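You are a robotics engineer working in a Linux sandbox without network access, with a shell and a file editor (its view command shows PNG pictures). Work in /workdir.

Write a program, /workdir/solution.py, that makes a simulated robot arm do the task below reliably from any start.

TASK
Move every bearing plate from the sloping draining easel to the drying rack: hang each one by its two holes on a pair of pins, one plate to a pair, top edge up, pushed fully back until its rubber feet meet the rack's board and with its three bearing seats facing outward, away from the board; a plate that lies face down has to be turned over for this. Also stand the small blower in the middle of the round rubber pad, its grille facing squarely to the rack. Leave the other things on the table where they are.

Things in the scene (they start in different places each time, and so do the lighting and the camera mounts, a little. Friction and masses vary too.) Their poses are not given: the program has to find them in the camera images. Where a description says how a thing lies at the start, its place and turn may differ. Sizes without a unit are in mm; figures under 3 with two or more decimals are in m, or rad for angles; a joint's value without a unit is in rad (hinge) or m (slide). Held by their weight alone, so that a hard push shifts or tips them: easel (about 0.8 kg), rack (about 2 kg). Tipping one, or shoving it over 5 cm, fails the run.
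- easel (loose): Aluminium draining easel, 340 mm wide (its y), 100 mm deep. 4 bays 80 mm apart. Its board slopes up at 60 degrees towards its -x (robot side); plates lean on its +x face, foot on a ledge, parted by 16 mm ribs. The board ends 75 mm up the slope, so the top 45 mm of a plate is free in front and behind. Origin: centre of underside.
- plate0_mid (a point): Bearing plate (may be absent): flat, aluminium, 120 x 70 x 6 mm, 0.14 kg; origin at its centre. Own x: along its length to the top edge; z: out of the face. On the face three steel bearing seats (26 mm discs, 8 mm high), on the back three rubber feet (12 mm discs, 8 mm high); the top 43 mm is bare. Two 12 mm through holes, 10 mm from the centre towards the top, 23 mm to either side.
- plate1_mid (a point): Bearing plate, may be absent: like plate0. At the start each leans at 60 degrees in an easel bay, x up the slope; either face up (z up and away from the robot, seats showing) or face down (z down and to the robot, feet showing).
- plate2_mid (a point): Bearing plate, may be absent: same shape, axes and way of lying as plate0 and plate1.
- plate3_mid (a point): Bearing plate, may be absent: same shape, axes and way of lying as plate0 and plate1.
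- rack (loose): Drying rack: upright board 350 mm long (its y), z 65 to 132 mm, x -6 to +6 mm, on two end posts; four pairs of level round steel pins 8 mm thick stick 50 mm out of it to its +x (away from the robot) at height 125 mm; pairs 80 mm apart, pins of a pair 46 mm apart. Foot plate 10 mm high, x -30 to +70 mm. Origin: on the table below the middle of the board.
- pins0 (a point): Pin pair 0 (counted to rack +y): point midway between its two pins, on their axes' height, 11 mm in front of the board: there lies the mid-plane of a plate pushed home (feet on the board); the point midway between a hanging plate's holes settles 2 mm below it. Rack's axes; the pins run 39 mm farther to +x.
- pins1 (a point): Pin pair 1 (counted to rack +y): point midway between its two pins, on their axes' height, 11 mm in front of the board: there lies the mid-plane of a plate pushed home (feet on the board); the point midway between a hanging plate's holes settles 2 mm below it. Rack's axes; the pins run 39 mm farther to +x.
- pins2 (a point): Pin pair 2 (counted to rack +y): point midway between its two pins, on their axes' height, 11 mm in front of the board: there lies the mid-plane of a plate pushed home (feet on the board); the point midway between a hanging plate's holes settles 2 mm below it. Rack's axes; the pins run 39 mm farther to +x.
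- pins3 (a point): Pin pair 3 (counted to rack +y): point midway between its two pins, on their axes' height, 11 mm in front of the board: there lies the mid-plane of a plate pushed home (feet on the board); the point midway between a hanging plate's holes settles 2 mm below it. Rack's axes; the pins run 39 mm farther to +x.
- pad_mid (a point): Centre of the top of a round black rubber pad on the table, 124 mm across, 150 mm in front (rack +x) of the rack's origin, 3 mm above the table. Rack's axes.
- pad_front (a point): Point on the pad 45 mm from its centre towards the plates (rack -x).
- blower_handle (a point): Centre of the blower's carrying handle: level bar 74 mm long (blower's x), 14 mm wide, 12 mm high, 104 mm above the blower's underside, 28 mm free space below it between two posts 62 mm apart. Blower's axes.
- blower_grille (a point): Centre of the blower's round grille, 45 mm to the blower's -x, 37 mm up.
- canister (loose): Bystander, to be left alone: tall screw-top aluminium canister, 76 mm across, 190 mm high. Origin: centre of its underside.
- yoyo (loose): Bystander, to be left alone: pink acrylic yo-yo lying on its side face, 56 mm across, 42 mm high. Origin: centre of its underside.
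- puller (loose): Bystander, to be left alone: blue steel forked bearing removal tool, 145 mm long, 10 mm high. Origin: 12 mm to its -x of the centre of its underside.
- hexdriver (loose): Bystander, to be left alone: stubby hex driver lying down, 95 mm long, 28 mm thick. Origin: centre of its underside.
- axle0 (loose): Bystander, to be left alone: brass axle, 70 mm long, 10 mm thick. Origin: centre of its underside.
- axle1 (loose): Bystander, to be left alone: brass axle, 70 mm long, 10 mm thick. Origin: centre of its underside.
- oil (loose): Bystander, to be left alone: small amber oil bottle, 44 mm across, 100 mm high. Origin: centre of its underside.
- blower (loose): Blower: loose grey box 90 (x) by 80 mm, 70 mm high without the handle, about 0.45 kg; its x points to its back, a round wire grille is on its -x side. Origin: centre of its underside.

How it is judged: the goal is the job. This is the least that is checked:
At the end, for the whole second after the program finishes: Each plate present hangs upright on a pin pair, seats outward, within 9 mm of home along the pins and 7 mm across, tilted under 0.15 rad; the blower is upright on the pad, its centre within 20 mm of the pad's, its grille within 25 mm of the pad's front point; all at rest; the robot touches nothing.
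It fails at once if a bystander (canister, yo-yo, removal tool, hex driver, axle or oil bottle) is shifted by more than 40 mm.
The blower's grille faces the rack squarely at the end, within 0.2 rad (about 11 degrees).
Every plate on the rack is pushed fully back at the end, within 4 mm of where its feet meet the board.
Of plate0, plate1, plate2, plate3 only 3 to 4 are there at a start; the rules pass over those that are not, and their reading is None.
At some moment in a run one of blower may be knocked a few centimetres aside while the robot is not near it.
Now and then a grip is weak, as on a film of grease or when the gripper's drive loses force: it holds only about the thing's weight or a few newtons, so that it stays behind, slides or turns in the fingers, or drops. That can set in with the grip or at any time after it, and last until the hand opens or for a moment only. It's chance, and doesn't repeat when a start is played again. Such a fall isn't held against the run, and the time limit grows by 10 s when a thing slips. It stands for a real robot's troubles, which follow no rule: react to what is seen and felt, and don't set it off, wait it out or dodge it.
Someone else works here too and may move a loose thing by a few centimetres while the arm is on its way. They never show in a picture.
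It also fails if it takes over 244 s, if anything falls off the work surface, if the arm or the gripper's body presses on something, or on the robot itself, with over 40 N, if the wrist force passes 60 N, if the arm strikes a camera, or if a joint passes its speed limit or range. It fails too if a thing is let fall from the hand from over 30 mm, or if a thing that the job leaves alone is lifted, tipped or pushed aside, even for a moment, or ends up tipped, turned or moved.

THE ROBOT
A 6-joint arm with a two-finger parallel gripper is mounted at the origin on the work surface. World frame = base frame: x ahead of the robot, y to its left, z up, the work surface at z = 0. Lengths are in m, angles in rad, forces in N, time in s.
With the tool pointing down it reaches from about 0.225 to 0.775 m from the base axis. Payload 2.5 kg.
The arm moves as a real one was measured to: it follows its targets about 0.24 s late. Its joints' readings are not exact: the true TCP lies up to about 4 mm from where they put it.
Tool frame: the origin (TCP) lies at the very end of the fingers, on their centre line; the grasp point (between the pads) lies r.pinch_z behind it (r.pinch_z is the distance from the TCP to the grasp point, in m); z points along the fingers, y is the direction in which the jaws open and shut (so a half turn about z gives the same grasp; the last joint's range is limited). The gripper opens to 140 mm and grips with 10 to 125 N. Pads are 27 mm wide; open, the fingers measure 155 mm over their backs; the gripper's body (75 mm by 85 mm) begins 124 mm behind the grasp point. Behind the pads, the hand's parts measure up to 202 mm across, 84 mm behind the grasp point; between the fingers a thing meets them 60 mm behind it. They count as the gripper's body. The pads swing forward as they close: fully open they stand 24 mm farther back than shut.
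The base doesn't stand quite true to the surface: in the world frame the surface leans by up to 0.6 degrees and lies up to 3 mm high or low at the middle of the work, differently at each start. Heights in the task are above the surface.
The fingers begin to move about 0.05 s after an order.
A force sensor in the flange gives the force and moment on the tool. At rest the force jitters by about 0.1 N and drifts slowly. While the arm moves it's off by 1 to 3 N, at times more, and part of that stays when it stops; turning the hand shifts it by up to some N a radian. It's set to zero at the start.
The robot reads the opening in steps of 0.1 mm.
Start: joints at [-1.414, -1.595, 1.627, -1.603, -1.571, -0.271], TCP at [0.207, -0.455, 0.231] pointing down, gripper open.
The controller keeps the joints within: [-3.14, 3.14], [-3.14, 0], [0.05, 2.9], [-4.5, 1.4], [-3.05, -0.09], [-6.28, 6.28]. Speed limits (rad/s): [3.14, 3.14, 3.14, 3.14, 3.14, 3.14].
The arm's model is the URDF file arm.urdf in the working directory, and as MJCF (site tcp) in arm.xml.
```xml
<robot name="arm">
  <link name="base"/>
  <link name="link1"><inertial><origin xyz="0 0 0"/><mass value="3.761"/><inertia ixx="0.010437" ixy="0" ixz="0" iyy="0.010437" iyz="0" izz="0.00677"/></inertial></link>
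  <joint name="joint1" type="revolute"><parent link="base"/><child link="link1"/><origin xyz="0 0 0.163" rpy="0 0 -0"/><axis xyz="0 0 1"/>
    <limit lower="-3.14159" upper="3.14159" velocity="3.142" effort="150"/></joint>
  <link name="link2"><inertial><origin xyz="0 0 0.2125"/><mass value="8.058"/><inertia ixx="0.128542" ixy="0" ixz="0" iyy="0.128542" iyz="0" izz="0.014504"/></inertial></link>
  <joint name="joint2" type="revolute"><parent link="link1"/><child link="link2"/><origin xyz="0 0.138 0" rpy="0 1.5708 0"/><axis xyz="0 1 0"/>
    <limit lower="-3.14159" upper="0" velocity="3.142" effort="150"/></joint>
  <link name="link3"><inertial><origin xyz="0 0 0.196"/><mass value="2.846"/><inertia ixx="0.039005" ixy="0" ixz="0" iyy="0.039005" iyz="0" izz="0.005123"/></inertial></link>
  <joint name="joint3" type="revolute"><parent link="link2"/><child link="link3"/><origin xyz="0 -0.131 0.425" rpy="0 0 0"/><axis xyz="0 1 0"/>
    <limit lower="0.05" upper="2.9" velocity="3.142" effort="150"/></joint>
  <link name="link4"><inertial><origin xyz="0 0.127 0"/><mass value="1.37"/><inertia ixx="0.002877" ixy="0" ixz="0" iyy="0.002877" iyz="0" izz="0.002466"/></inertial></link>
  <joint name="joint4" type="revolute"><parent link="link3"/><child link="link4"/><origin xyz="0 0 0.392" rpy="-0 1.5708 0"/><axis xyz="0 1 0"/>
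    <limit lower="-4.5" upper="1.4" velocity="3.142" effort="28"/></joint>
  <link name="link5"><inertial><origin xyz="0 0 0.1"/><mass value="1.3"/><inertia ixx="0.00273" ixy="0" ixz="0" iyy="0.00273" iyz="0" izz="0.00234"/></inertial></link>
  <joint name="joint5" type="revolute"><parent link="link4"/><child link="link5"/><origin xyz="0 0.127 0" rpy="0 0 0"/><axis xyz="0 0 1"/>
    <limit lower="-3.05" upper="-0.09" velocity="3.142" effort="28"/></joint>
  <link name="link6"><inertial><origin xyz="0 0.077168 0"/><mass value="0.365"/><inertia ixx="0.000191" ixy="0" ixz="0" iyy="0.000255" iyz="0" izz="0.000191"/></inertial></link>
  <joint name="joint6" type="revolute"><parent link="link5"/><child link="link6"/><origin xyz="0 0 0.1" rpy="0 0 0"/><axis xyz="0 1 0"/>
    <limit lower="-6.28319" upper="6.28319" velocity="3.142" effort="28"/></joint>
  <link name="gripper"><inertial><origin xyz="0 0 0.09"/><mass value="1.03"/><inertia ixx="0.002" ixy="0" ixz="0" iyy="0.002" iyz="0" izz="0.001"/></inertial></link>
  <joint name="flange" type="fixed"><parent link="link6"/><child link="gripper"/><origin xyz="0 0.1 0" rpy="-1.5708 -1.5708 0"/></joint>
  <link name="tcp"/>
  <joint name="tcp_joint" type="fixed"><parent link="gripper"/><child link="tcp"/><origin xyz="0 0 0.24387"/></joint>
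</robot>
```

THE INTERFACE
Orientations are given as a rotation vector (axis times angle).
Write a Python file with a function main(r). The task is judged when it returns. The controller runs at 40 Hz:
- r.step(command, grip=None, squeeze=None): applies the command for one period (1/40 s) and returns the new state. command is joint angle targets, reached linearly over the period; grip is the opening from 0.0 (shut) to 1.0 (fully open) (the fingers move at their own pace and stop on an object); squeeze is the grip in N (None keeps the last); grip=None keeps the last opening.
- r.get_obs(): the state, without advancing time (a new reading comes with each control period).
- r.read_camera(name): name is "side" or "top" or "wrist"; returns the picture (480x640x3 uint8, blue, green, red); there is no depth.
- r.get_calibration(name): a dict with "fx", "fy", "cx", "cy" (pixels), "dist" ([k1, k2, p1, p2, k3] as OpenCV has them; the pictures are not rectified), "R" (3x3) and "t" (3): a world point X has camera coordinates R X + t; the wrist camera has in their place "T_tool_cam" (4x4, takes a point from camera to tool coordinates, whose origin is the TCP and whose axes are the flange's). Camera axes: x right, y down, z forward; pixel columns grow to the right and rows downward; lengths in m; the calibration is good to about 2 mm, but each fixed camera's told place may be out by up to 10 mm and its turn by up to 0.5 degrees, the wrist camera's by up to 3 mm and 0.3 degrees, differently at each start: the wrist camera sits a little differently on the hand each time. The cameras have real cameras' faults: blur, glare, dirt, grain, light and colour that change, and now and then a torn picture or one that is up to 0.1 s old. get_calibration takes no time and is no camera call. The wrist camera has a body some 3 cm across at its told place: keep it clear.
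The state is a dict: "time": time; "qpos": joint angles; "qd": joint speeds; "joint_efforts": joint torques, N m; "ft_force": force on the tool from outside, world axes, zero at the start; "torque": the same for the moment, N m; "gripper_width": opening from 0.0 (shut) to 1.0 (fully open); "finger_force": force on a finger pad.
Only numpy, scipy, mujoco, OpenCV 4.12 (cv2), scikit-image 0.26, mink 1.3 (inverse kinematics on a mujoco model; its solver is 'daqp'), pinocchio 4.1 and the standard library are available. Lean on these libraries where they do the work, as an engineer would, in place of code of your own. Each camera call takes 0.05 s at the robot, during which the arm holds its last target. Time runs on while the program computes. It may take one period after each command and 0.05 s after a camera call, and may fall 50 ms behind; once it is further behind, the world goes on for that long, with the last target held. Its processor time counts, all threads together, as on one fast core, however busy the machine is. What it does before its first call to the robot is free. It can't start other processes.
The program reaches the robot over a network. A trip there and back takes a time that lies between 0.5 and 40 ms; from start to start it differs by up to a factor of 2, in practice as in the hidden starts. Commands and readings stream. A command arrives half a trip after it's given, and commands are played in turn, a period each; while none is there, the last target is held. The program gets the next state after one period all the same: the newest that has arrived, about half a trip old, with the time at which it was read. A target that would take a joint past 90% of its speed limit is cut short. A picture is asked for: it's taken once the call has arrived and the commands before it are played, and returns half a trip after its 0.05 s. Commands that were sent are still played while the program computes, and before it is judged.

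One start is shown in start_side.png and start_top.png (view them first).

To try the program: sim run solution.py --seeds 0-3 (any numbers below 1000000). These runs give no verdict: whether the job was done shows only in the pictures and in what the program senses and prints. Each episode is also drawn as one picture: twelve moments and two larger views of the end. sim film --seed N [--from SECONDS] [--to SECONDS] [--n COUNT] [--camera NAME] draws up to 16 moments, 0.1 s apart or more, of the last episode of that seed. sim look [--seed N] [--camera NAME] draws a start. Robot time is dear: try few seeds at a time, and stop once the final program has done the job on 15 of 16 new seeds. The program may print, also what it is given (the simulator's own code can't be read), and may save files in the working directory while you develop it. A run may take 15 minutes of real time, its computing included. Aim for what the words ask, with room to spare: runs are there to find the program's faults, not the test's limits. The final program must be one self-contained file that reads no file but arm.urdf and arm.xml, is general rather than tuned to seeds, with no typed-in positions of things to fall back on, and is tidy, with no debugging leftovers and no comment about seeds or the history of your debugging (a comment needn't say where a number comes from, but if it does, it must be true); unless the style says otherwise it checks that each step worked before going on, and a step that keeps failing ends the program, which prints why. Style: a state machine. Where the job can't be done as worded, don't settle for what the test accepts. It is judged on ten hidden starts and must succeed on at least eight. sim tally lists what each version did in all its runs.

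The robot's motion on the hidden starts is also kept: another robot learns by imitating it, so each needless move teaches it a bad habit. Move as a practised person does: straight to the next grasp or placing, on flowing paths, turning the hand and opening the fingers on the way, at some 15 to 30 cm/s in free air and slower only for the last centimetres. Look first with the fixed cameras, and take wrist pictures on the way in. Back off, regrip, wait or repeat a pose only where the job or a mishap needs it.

View /workdir/start_side.png

View /workdir/start_top.png

```bash
cd /workdir; ls -la; cat arm.xml; sim --help; nproc; which python python3; python3 -V
```

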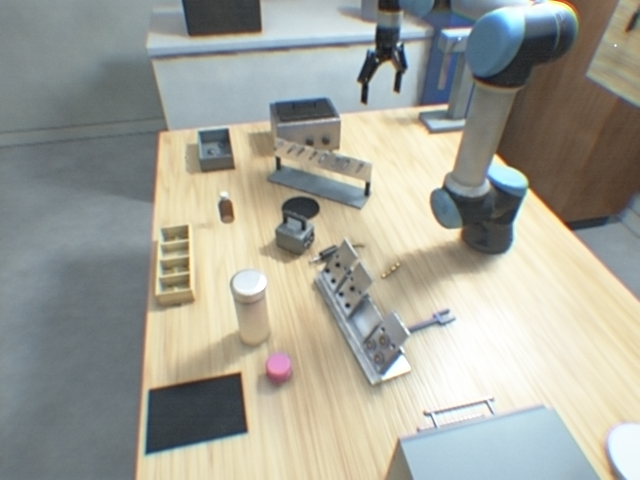

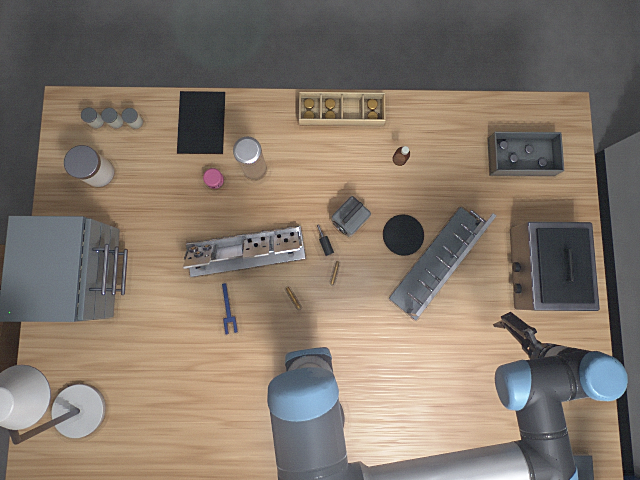

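```text
total 864
drwxr-xr-x  3 agent agent   4096 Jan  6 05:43 .
drwxr-xr-x 23 root  root    4096 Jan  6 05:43 ..
-rw-r--r--  1 agent agent   2854 Jan  1  1970 arm.urdf
-rw-r--r--  1 agent agent   1910 Jan  1  1970 arm.xml
drwxr-xr-x  2 agent agent   4096 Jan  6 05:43 pics
-rw-r--r--  1 agent agent 365464 Jan  1  1970 start_side.png
-rw-r--r--  1 agent agent 494657 Jan  1  1970 start_top.png
<mujoco model="arm">
  <compiler angle="radian" eulerseq="XYZ"/>
  <worldbody>
    <body name="link1" pos="0 0 0.163" euler="0 0 -0">
      <joint name="joint1" axis="0 0 1" range="-3.14159 3.14159" armature="2.92"/>
      <inertial pos="0 0 0" mass="3.761" fullinertia="0.010437 0.010437 0.00677 0 0 0"/>
      <body name="link2" pos="0 0.138 0" euler="0 1.5708 0">
        <joint name="joint2" axis="0 1 0" range="-3.14159 0" armature="2.93"/>
        <inertial pos="0 0 0.2125" mass="8.058" fullinertia="0.128542 0.128542 0.014504 0 0 0"/>
        <body name="link3" pos="0 -0.131 0.425" euler="0 0 0">
          <joint name="joint3" axis="0 1 0" range="0.05 2.9" armature="2.59"/>
          <inertial pos="0 0 0.196" mass="2.846" fullinertia="0.039005 0.039005 0.005123 0 0 0"/>
          <body name="link4" pos="0 0 0.392" euler="-0 1.5708 0">
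            <joint name="joint4" axis="0 1 0" range="-4.5 1.4" armature="0.304"/>
            <inertial pos="0 0.127 0" mass="1.37" fullinertia="0.002877 0.002877 0.002466 0 0 0"/>
            <body name="link5" pos="0 0.127 0" euler="0 0 0">
              <joint name="joint5" axis="0 0 1" range="-3.05 -0.09" armature="0.299"/>
              <inertial pos="0 0 0.1" mass="1.3" fullinertia="0.00273 0.00273 0.00234 0 0 0"/>
              <body name="link6" pos="0 0 0.1" euler="0 0 0">
                <joint name="joint6" axis="0 1 0" range="-6.28319 6.28319" armature="0.292"/>
                <inertial pos="0 0.077168 0" mass="0.365" fullinertia="0.000191 0.000255 0.000191 0 0 0"/>
                <body name="gripper" pos="0 0.1 0" euler="-1.5708 -1.5708 0">
                  <inertial pos="0 0 0.090" mass="1.03" diaginertia="0.002 0.002 0.001"/>
                  <site name="tcp" pos="0 0 0.24387"/>
                </body>
              </body>
            </body>
          </body>
        </body>
      </body>
    </body>
  </worldbody>
</mujoco>usage: sim [-h] {run,look,film,tally} ...

positional arguments:
  {run,look,film,tally}

options:
  -h, --help            show this help message and exit
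4
/bin/python
/bin/python3
Python 3.13.15
```

```bash
cd /workdir; sim run --help; sim look --help; sim film --help; sim tally --help; for s in 0 1 2 3 4 5; do sim look --seed $s --camera top; done; ls pics
```

```text
usage: sim run [-h] [--seeds SEEDS] [--film] program

positional arguments:
  program

options:
  -h, --help     show this help message and exit
  --seeds SEEDS
  --film
usage: sim look [-h] [--seed SEED] [--camera CAMERA]

options:
  -h, --help       show this help message and exit
  --seed SEED
  --camera CAMERA
usage: sim film [-h] [--seed SEED] [--from START] [--to STOP] [--n N]
                [--camera CAMERA]

options:
  -h, --help       show this help message and exit
  --seed SEED
  --from START
  --to STOP
  --n N
  --camera CAMERA
usage: sim tally [-h] [program]

positional arguments:
  program

options:
  -h, --help  show this help message and exit
picture: /workdir/pics/look_1.png
picture: /workdir/pics/look_2.png
picture: /workdir/pics/look_3.png
picture: /workdir/pics/look_4.png
picture: /workdir/pics/look_5.png
picture: /workdir/pics/look_6.png
look_1.png
look_2.png
look_3.png
look_4.png
look_5.png
look_6.png
```

```bash
cd /workdir; python -c "
import cv2,numpy as np
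I=[cv2.imread(f'pics/look_{i}.png') for i in range(1,7)]
print(I[0].shape)
cv2.imwrite('m.png',np.vstack([np.hstack(I[:2]),np.hstack(I[2:4]),np.hstack(I[4:])]))"
```

View /workdir/m.png

```text
(480, 640, 3)
```

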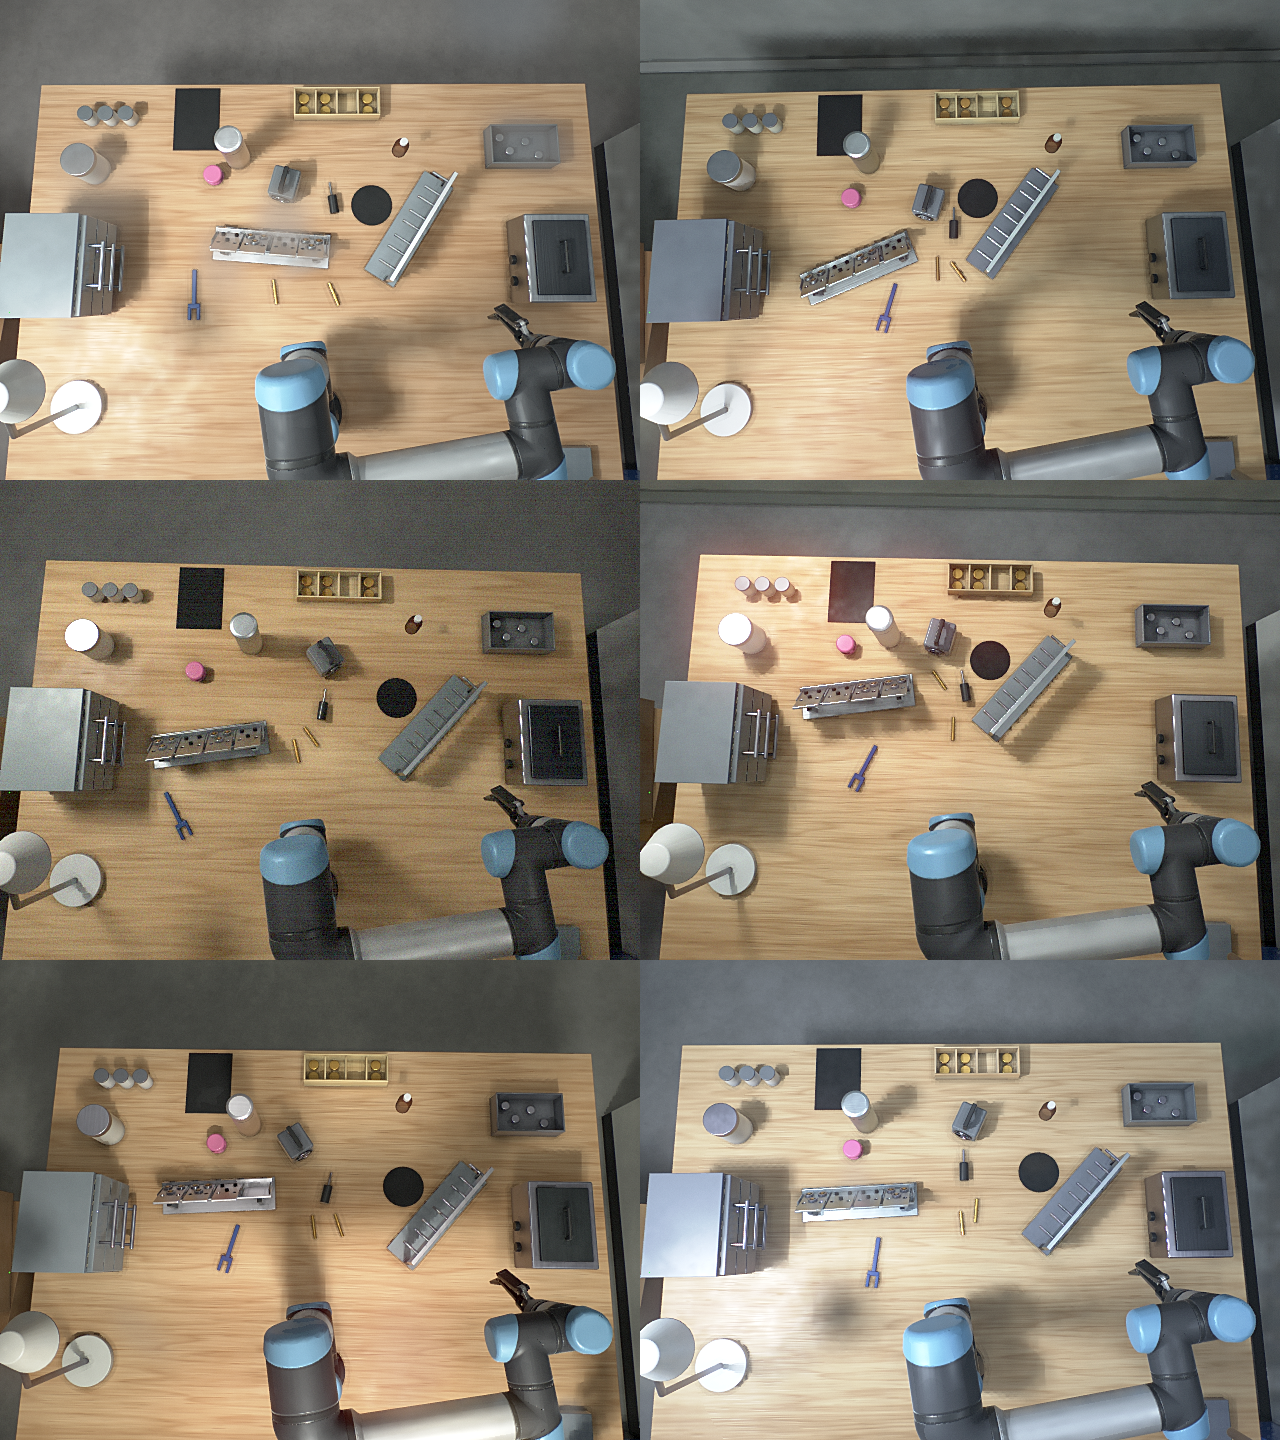

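```bash
cd /workdir; mkdir -p d; cat > probe0.py <<'E'
import numpy as np, cv2, pickle, os, time
def main(r):
    print([a for a in dir(r) if not a.startswith('_')], r.pinch_z)
    o=r.get_obs(); print(o)
    cal={n:r.get_calibration(n) for n in ('top','side','wrist')}
    ims={n:[r.read_camera(n) for _ in range(3)] for n in cal}
    print(cal)
    print(r.get_obs()['time'])
    pickle.dump((cal,ims,o),open(f'd/start_{time.time_ns()}.pkl','wb'))
E
sim run probe0.py --seeds 0-1; ls d pics
```

```text
seed 0: ran (1.95 s)
  peaks (forces smoothed over 0.04 s; joint_speed as a share of its limit): {'wrist_N': 0.02, 'joint_speed': 0.0}
  printed:
    ['MotionError', 'get_calibration', 'get_obs', 'pinch_z', 'read_camera', 'step'] 0.0188
    {'time': 0.0, 'qpos': array([-1.414308, -1.5945  ,  1.6272  , -1.6035  , -1.5708  , -0.271308]), 'qd': array([ 7.09220054e-04, -6.69283924e-05, -1.12411217e-03, -3.04537343e-04,
           -7.27565054e-04, -6.96889269e-05]), 'joint_efforts': array([-8.85963189e-02, -2.24067416e+01, -2.37211716e+01, -2.66468381e+00,
           -1.84541697e-03,  6.35127299e-03]), 'ft_force': array([0., 0., 0.]), 'torque': array([-4.97363228e-05, -6.99805952e-04,  4.23319898e-04]), 'finger_force': 0.0, 'gripper_width': 0.9998357142857142}
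    {'top': {'fx': 489.59, 'fy': 489.59, 'cx': 316.41, 'cy': 217.19, 'dist': array([0., 0., 0., 0., 0.]), 'R': array([[-0.01015692, -0.9999375 , -0.00467187],
           [-0.98729715,  0.01076915, -0.1585193 ],
           [ 0.1585597 ,  0.00300245, -0.98734483]]), 't': array([-1.10384083e-03,  5.51302464e-01,  1.37732319e+00])}, 'side': {'fx': 439.7733333333333, 'fy': 439.7733333333333, 'cx': 319.5, 'cy': 239.5, 'dist': array([-0.05,  0.06,  0.  ,  0.  ,  0.  ]), 'R': array([[-0.98306784,  0.18207879,  0.02061415],
           [ 0.10783702,  0.66581197, -0.73828558],
           [-0.14815129, -0.72356184, -0.67417316]]), 't': array([0.53066103, 0.01618469, 1.28252227])}, 'wrist': {'fx': 430.81333333333333, 'fy': 431.4266666666666, 'cx': 319.5, 'cy': 239.5, 'dist': array([-0.06062,  0.06   ,  0.     ,  0.     ,  0.     ]), 'T_tool_cam': array([[ 8.61680210e-04, -9.75143153e-01, -2.21574115e-01,
             7.41675839e-02],
           [ 9.99999206e-01,  6.36627906e-04,  1.08711337e-03,
             9.58723617e-03],
           [-9.19030891e-04, -2.21574876e-01,  9.75142928e-01,
            -2.23194675e-01],
           [ 0.00000000e+00,  0.00000000e+00,  0.00000000e+00,
             1.00000000e+00]])}}
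    0.6417
seed 1: ran (1.9 s)
  peaks (forces smoothed over 0.04 s; joint_speed as a share of its limit): {'wrist_N': 0.02, 'joint_speed': 0.0}
  printed:
    ['MotionError', 'get_calibration', 'get_obs', 'pinch_z', 'read_camera', 'step'] 0.0188
    {'time': 0.0, 'qpos': array([-1.414296, -1.5945  ,  1.6272  , -1.6035  , -1.5708  , -0.271296]), 'qd': array([-0.00016772,  0.00021907, -0.00078859, -0.00010044,  0.00090165,
            0.00060781]), 'joint_efforts': array([ 1.96523197e-01, -2.26338950e+01, -2.37003664e+01, -2.65316091e+00,
            3.26163608e-02,  1.46490356e-02]), 'ft_force': array([0., 0., 0.]), 'torque': array([0.00811115, 0.00540712, 0.00305637]), 'finger_force': 0.0, 'gripper_width': 0.9998357142857142}
    {'top': {'fx': 489.59, 'fy': 489.59, 'cx': 316.41, 'cy': 217.19, 'dist': array([0., 0., 0., 0., 0.]), 'R': array([[-0.01983792, -0.99978066, -0.00671417],
           [-0.98724765,  0.02064928, -0.15784701],
           [ 0.15795104,  0.0034972 , -0.98744075]]), 't': array([0.02584833, 0.54222179, 1.39601379])}, 'side': {'fx': 439.7733333333333, 'fy': 439.7733333333333, 'cx': 319.5, 'cy': 239.5, 'dist': array([-0.05,  0.06,  0.  ,  0.  ,  0.  ]), 'R': array([[-0.97629133,  0.21634982, -0.00692773],
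           [ 0.15049739,  0.65542932, -0.74011009],
           [-0.15558204, -0.72360567, -0.67245004]]), 't': array([ 0.52404946, -0.01344132,  1.3050635 ])}, 'wrist': {'fx': 430.81333333333333, 'fy': 431.4266666666666, 'cx': 319.5, 'cy': 239.5, 'dist': array([-0.06062,  0.06   ,  0.     ,  0.     ,  0.     ]), 'T_tool_cam': array([[ 8.61680210e-04, -9.75143153e-01, -2.21574115e-01,
             7.41677961e-02],
           [ 9.99999206e-01,  6.36627906e-04,  1.08711337e-03,
             9.58521490e-03],
           [-9.19030891e-04, -2.21574876e-01,  9.75142928e-01,
            -2.23194468e-01],
           [ 0.00000000e+00,  0.00000000e+00,  0.00000000e+00,
             1.00000000e+00]])}}
    0.5917
2 run
d:
start_1799214272073686331.pkl
start_1799214273517142876.pkl

pics:
look_1.png
look_2.png
look_3.png
look_4.png
look_5.png
look_6.png
```

```bash
cd /workdir; cat > t.py <<'E'
import pickle,glob,cv2,numpy as np
cal,ims,o=pickle.load(open(sorted(glob.glob('d/start*'))[0],'rb'))
c=cal['top']
def bp(u,v,z):
    C=-c['R'].T@c['t']; d=c['R'].T@np.array([(u-c['cx'])/c['fx'],(v-c['cy'])/c['fy'],1]); return C+d*(z-C[2])/d[2]
for n in ('top','side'): print(-cal[n]['R'].T@cal[n]['t'])
print(bp(371,205,0.003),bp(394,284,.132),bp(456,173,.132),bp(214,258,0),bp(329,267,0),bp(284,181,.11))
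a=cv2.resize(ims['top'][0][120:330,170:490],None,fx=4,fy=4,interpolation=cv2.INTER_CUBIC)
b=cv2.resize(ims['side'][0][120:400,200:520],None,fx=4,fy=4,interpolation=cv2.INTER_CUBIC)
cv2.imwrite('m.png',a);cv2.imwrite('m2.png',b);cv2.imwrite('m3.png',ims['wrist'][0])
E
python t.py
```

View /workdir/m.png

View /workdir/m2.png

View /workdir/m3.png

```text
[ 0.32590018 -0.01117618  1.44727985]
[0.70993781 0.8205861  0.86565189]
[ 0.59306891 -0.17082362  0.003     ] [ 0.35484753 -0.21177692  0.132     ] [ 0.65631866 -0.39328341  0.132     ] [0.43939663 0.29731351 0.        ] [ 0.4093295  -0.04234816  0.        ] [0.64429126 0.08260927 0.11      ]
```

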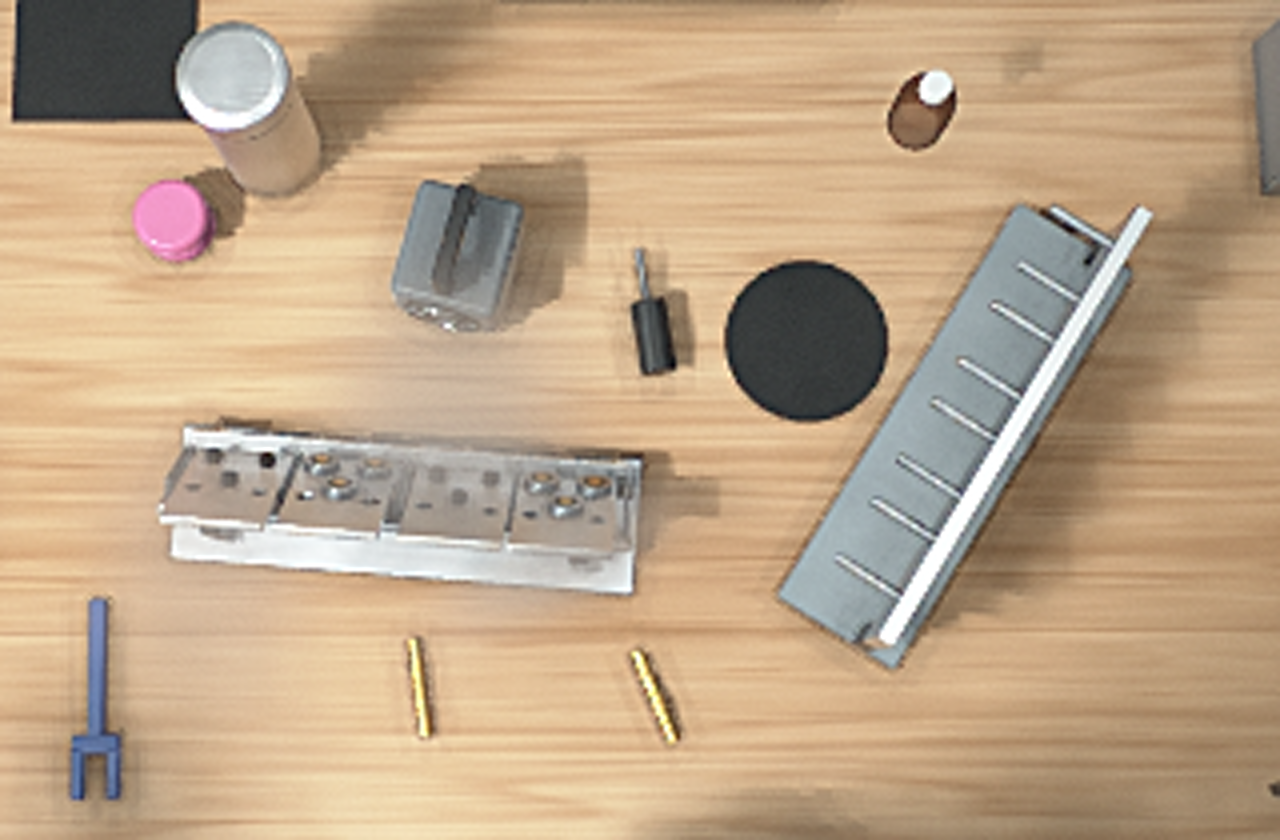

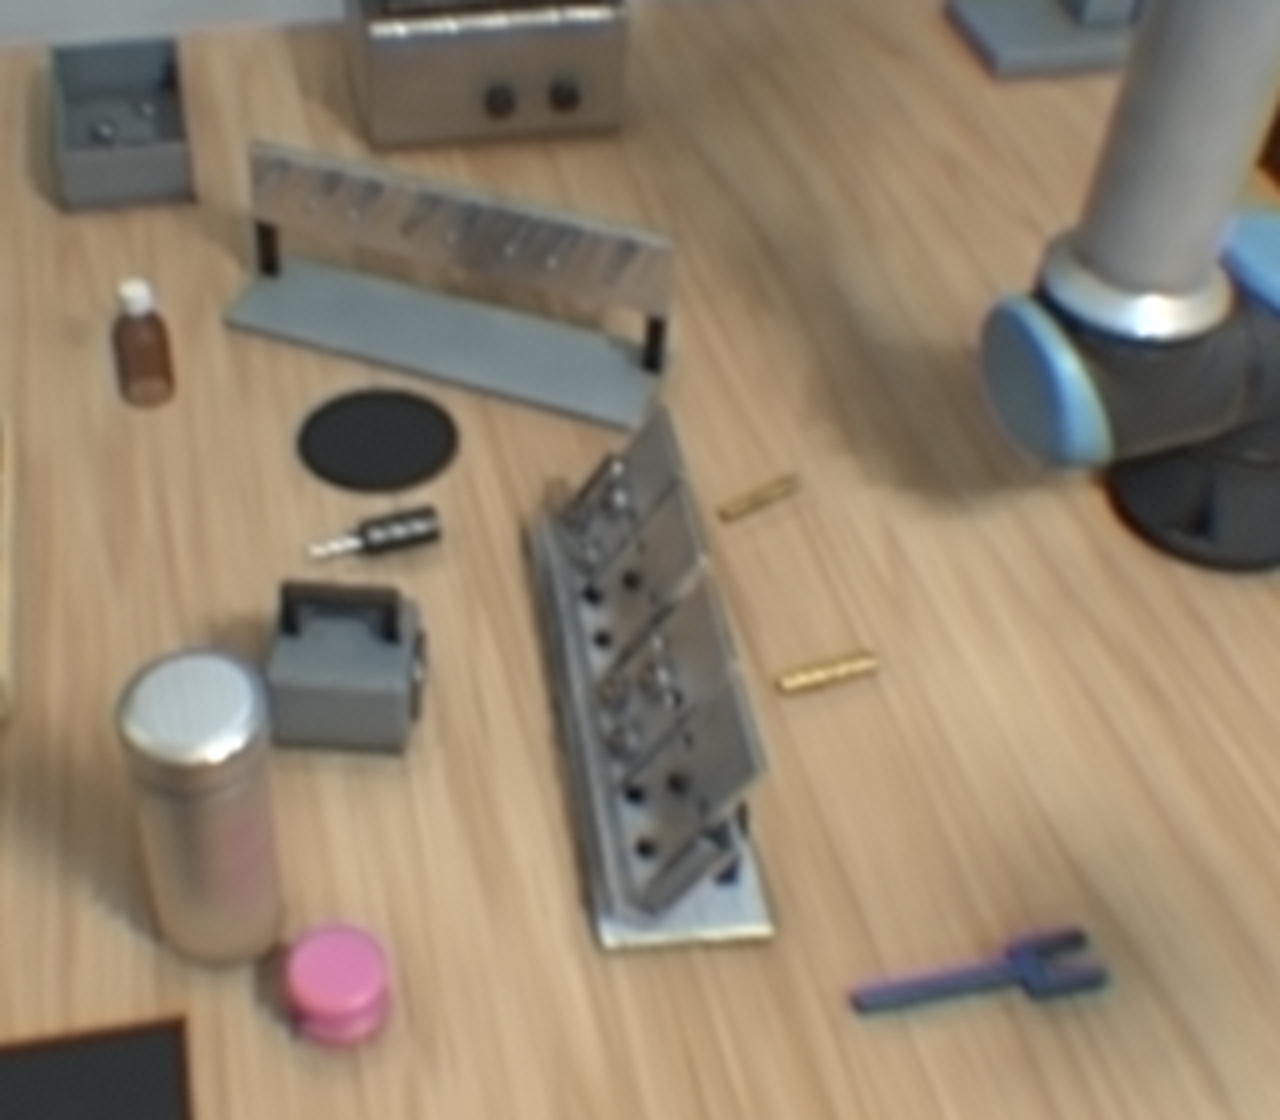

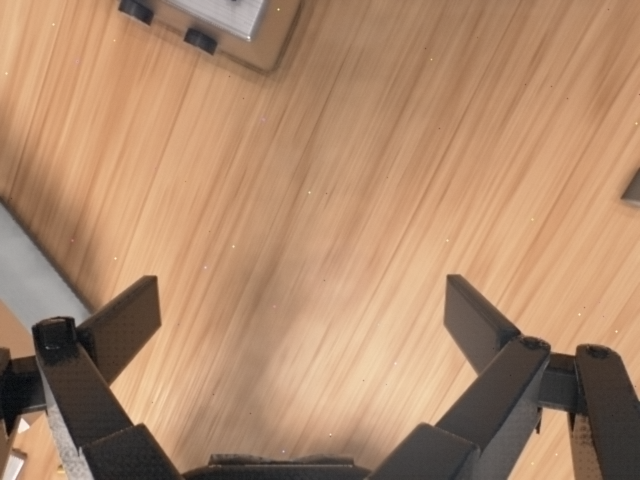

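```bash
cd /workdir; cat > kin.py <<'E'
import numpy as np, mujoco, cv2
from scipy.spatial.transform import Rotation as Rot, Slerp
M=mujoco.MjModel.from_xml_path('arm.xml'); D=mujoco.MjData(M)
def fk(q):
    D.qpos[:]=q; mujoco.mj_kinematics(M,D); T=np.eye(4); T[:3,:3]=D.site_xmat[0].reshape(3,3); T[:3,3]=D.site_xpos[0]; return T
def ik(T,q):
    q=q.copy(); J=np.zeros((6,6))
    for _ in range(30):
        C=fk(q); mujoco.mj_comPos(M,D); mujoco.mj_jacSite(M,D,J[:3],J[3:],0)
        e=np.r_[T[:3,3]-C[:3,3],Rot.from_matrix(T[:3,:3]@C[:3,:3].T).as_rotvec()]
        if np.linalg.norm(e)<1e-6: break
        q+=np.clip(np.linalg.solve(J,e),-.3,.3)
    return q
def P(x=0,y=0,z=0,rx=0,ry=0,rz=0):
    T=np.eye(4); T[:3,:3]=Rot.from_euler('ZYX',[rz,ry,rx]).as_matrix(); T[:3,3]=x,y,z; return T
class A:
    def __init__(s,r): s.r=r; s.o=r.get_obs(); s.q=s.o['qpos'].copy(); s.log=[]; s.shots=[]
    def step(s,q,**k):
        s.q=q; s.o=s.r.step(q,**k); s.log.append((q,s.o))
    def move(s,T,v=.25,**k):
        A=fk(s.q); sl=Slerp([0,1],Rot.from_matrix([A[:3,:3],T[:3,:3]]))
        d=np.linalg.norm(T[:3,3]-A[:3,3]); a=Rot.from_matrix(A[:3,:3].T@T[:3,:3]).magnitude()
        n=int(max(d/v,a/.9,.4)*40)
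        for i in range(1,n+1):
            u=i/n; u=u**3*(10-15*u+6*u*u); X=np.eye(4); X[:3,:3]=sl(u).as_matrix(); X[:3,3]=A[:3,3]+u*(T[:3,3]-A[:3,3])
            s.step(ik(X,s.q),**k)
    def wait(s,t,**k):
        for _ in range(int(t*40)): s.step(s.q,**k)
    def shot(s,name,cams=('wrist',)):
        s.wait(.5)
        for c in cams: s.shots.append((name,c,s.r.read_camera(c),s.r.get_obs()))
E
cat kin.py > probe1.py; cat >> probe1.py <<'E'
import pickle
def main(r):
    a=A(r); cal={n:r.get_calibration(n) for n in ('top','side','wrist')}
    print(fk(a.q).round(3))
    a.shot('start',('top','side'))
    R=P(.505,-.303,0,rz=1.03); E=P(.46,.125,0,rz=-.087)
    down=P(rx=np.pi,rz=-np.pi/2)  # tool x = -y
    a.move(P(.3,-.4,.33)@P(rx=np.pi,rz=1.03-np.pi/2),grip=.3)
    a.move(R@P(.07,0,.26)@down); a.shot('rack_hi')
    a.move(R@P(.07,.04,.17)@down); a.shot('rack_lo')
    a.move(R@P(.09,0,.17)@down@P(rx=-.5)); a.shot('rack_tilt')
    a.move(R@P(.07,0,.28)@down)
    a.move(R@P(.15,0,.25)@down); a.shot('pad')
    a.move(P(.644,.083,.22)@P(rz=-.2)@P(rx=np.pi)); a.shot('blower')
    a.move(E@P(0.03,0,.26)@down); a.shot('easel_v')
    a.move(E@P(0.03,0.08,.2)@down); a.shot('easel_v2')
    a.move(E@P(-.02,0.04,.22)@P(ry=-.26)@down); a.shot('easel_15')
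    a.move(E@P(-.06,0.04,.19)@P(ry=-.52)@down); a.shot('easel_30')
    a.move(E@P(-.06,0.04,.26)@down)
    a.move(E@P(0.06,0.0,.2)@P(ry=.4)@down); a.shot('easel_front')
    a.move(E@P(0.0,0.13,.24)@P(rx=-.0)@down)
    a.move(E@P(0.0,0.16,.17)@P(rx=-.8)@down); a.shot('easel_side')
    pickle.dump((cal,a.shots,a.log),open('d/p1.pkl','wb'))
E
python -c "
from kin import *
print(fk(np.array([-1.414, -1.595, 1.627, -1.603, -1.571, -0.271])).round(2))
import probe1
class R:
    q=np.array([-1.414, -1.595, 1.627, -1.603, -1.571, -0.271]); mx=0
    def get_obs(s): return {'qpos':s.q}
    def step(s,q,**k): s.mx=max(s.mx,abs(q-s.q).max()*40); s.q=q; return s.get_obs()
    def get_calibration(s,n): return 0
    def read_camera(s,n): print(s.q.round(2),s.mx)
probe1.main(R())
"
```

```text
[[ 0.41 -0.91 -0.    0.21]
 [-0.91 -0.41 -0.   -0.45]
 [ 0.    0.   -1.    0.23]
 [ 0.    0.    0.    1.  ]]
[[ 0.415 -0.91  -0.     0.207]
 [-0.91  -0.415 -0.    -0.455]
 [ 0.     0.    -1.     0.231]
 [ 0.     0.     0.     1.   ]]
[-1.41 -1.6   1.63 -1.6  -1.57 -0.27] 0
[-1.41 -1.6   1.63 -1.6  -1.57 -0.27] 0
[-0.65 -1.37  1.3  -1.51 -1.57 -0.11] 1.1103951466207573
[-0.66 -1.45  1.63 -1.75 -1.57 -0.12] 1.5378190964992555
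[-0.34 -1.22  1.43 -1.67 -2.06  0.23] 1.6830607314696522
[-0.51 -1.33  1.28 -1.52 -1.57  0.03] 1.6838238014554108
[-0.08 -1.23  1.22 -1.57 -1.57  0.12] 1.6838238014554108
[-0.02 -1.58  1.54 -1.53 -1.57  1.63] 1.7720874847126389
[ 0.13 -1.5   1.61 -1.68 -1.57  1.79] 1.7720874847126389
[ 0.11 -1.84  1.96 -1.94 -1.62  1.76] 1.7720874847126389
[ 0.2  -2.06  2.31 -2.32 -1.71  1.82] 1.7720874847126389
[-0.04 -1.17  1.17 -1.17 -1.55  1.61] 2.594015352212491
[ 0.63 -0.97  1.09 -1.09 -2.14  2.47] 2.594015352212491
```

```bash
cd /workdir; sed -i 's/P(rx=-.8)/P(rx=-.6)/' probe1.py; sim run probe1.py --seeds 0; python -c "
import pickle,cv2,numpy as np
cal,sh,log=pickle.load(open('d/p1.pkl','rb'))
I=[s[2] for s in sh if s[1]=='wrist']
for s in sh: cv2.imwrite(f'd/p1_{s[0]}_{s[1]}.png',s[2])
I.append(I[0]*0)
for k in range(2): cv2.imwrite(f'm{k}.png',np.vstack([np.hstack(I[6*k+i:6*k+i+2]) for i in (0,2,4)]))
"
```

View /workdir/m0.png

View /workdir/m1.png

```text
seed 0: ran (18.22 s)
  peaks (forces smoothed over 0.04 s; joint_speed as a share of its limit): {'wrist_N': 2.99, 'joint_speed': 0.62}
  printed:
    [[ 0.415 -0.91  -0.     0.207]
     [-0.91  -0.415  0.    -0.455]
     [-0.     0.    -1.     0.231]
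     [ 0.     0.     0.     1.   ]]
seed 0 drawn, picture: /workdir/pics/film_3_0.png
1 run
```

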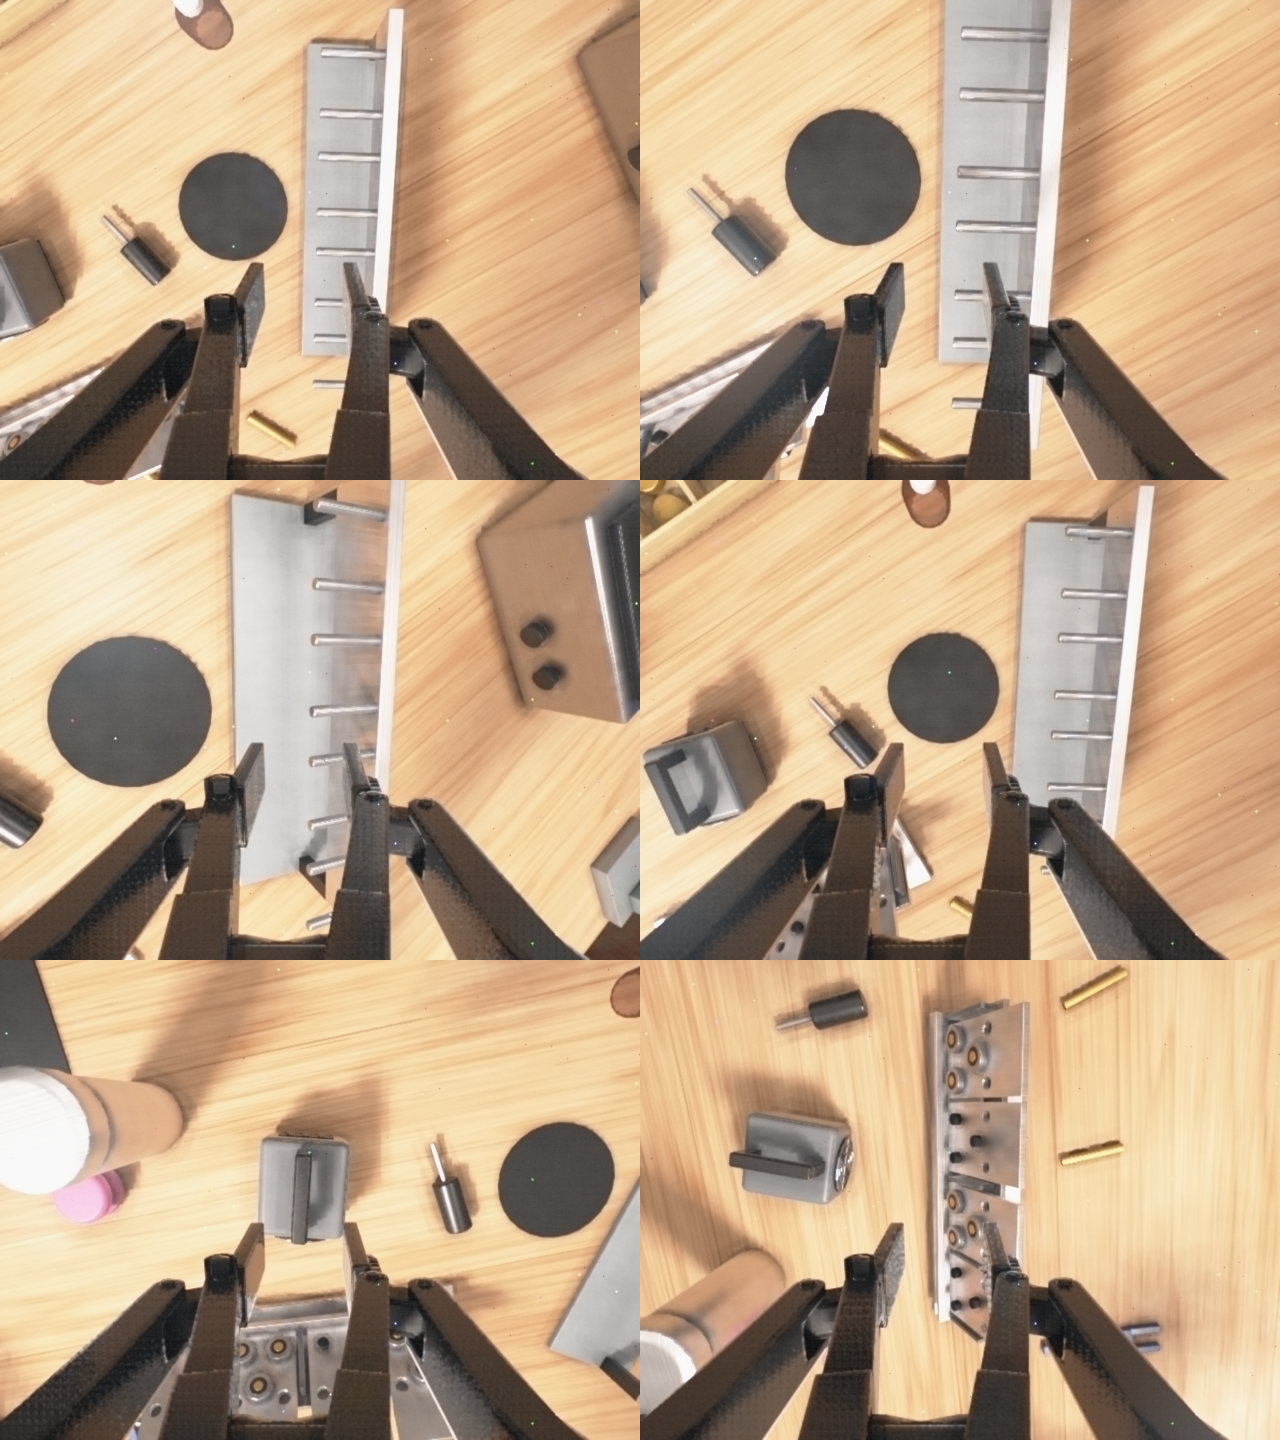

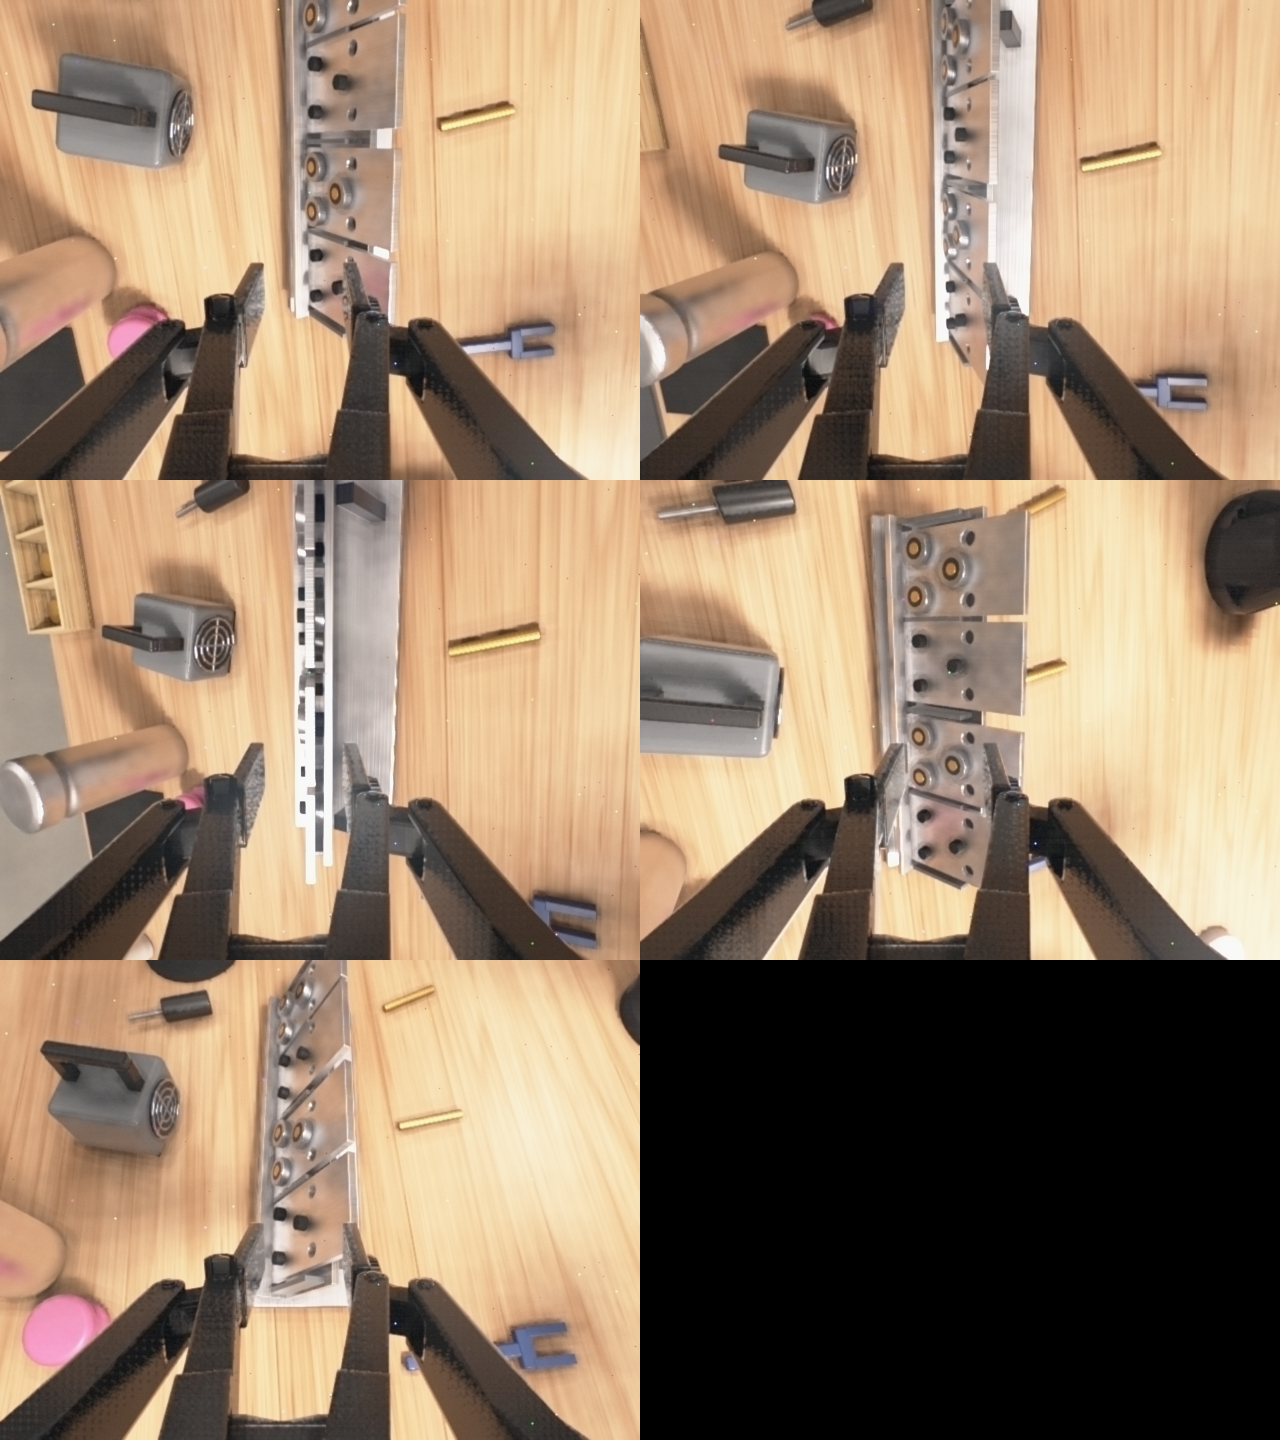

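```bash
cd /workdir; cat > z.py <<'E'
import cv2,numpy as np
def zoom(im,x0,y0,x1,y1,k,step=20):
    z=cv2.resize(im[y0:y1,x0:x1],None,fx=k,fy=k,interpolation=cv2.INTER_CUBIC)
    for x in range(-(-x0//step)*step,x1,step):
        X=int((x-x0+.5)*k); cv2.line(z,(X,0),(X,8),(255,0,0)); cv2.putText(z,str(x),(X-12,20),0,.4,(255,0,0))
    for y in range(-(-y0//step)*step,y1,step):
        Y=int((y-y0+.5)*k); cv2.line(z,(0,Y),(8,Y),(255,0,0)); cv2.putText(z,str(y),(10,Y+4),0,.4,(255,0,0))
    return z
E
python -c "
from z import *
L=lambda n:cv2.imread(f'd/p1_{n}_wrist.png')
cv2.imwrite('m0.png',np.hstack([zoom(L('easel_front'),220,20,400,420,3),zoom(L('easel_v'),270,20,410,420,3),zoom(L('easel_30'),280,0,420,400,3)]))
cv2.imwrite('m1.png',np.hstack([zoom(L('easel_side'),230,160,370,360,5),zoom(L('rack_lo'),290,0,440,200,5)]))
"
```

View /workdir/m0.png

View /workdir/m1.png

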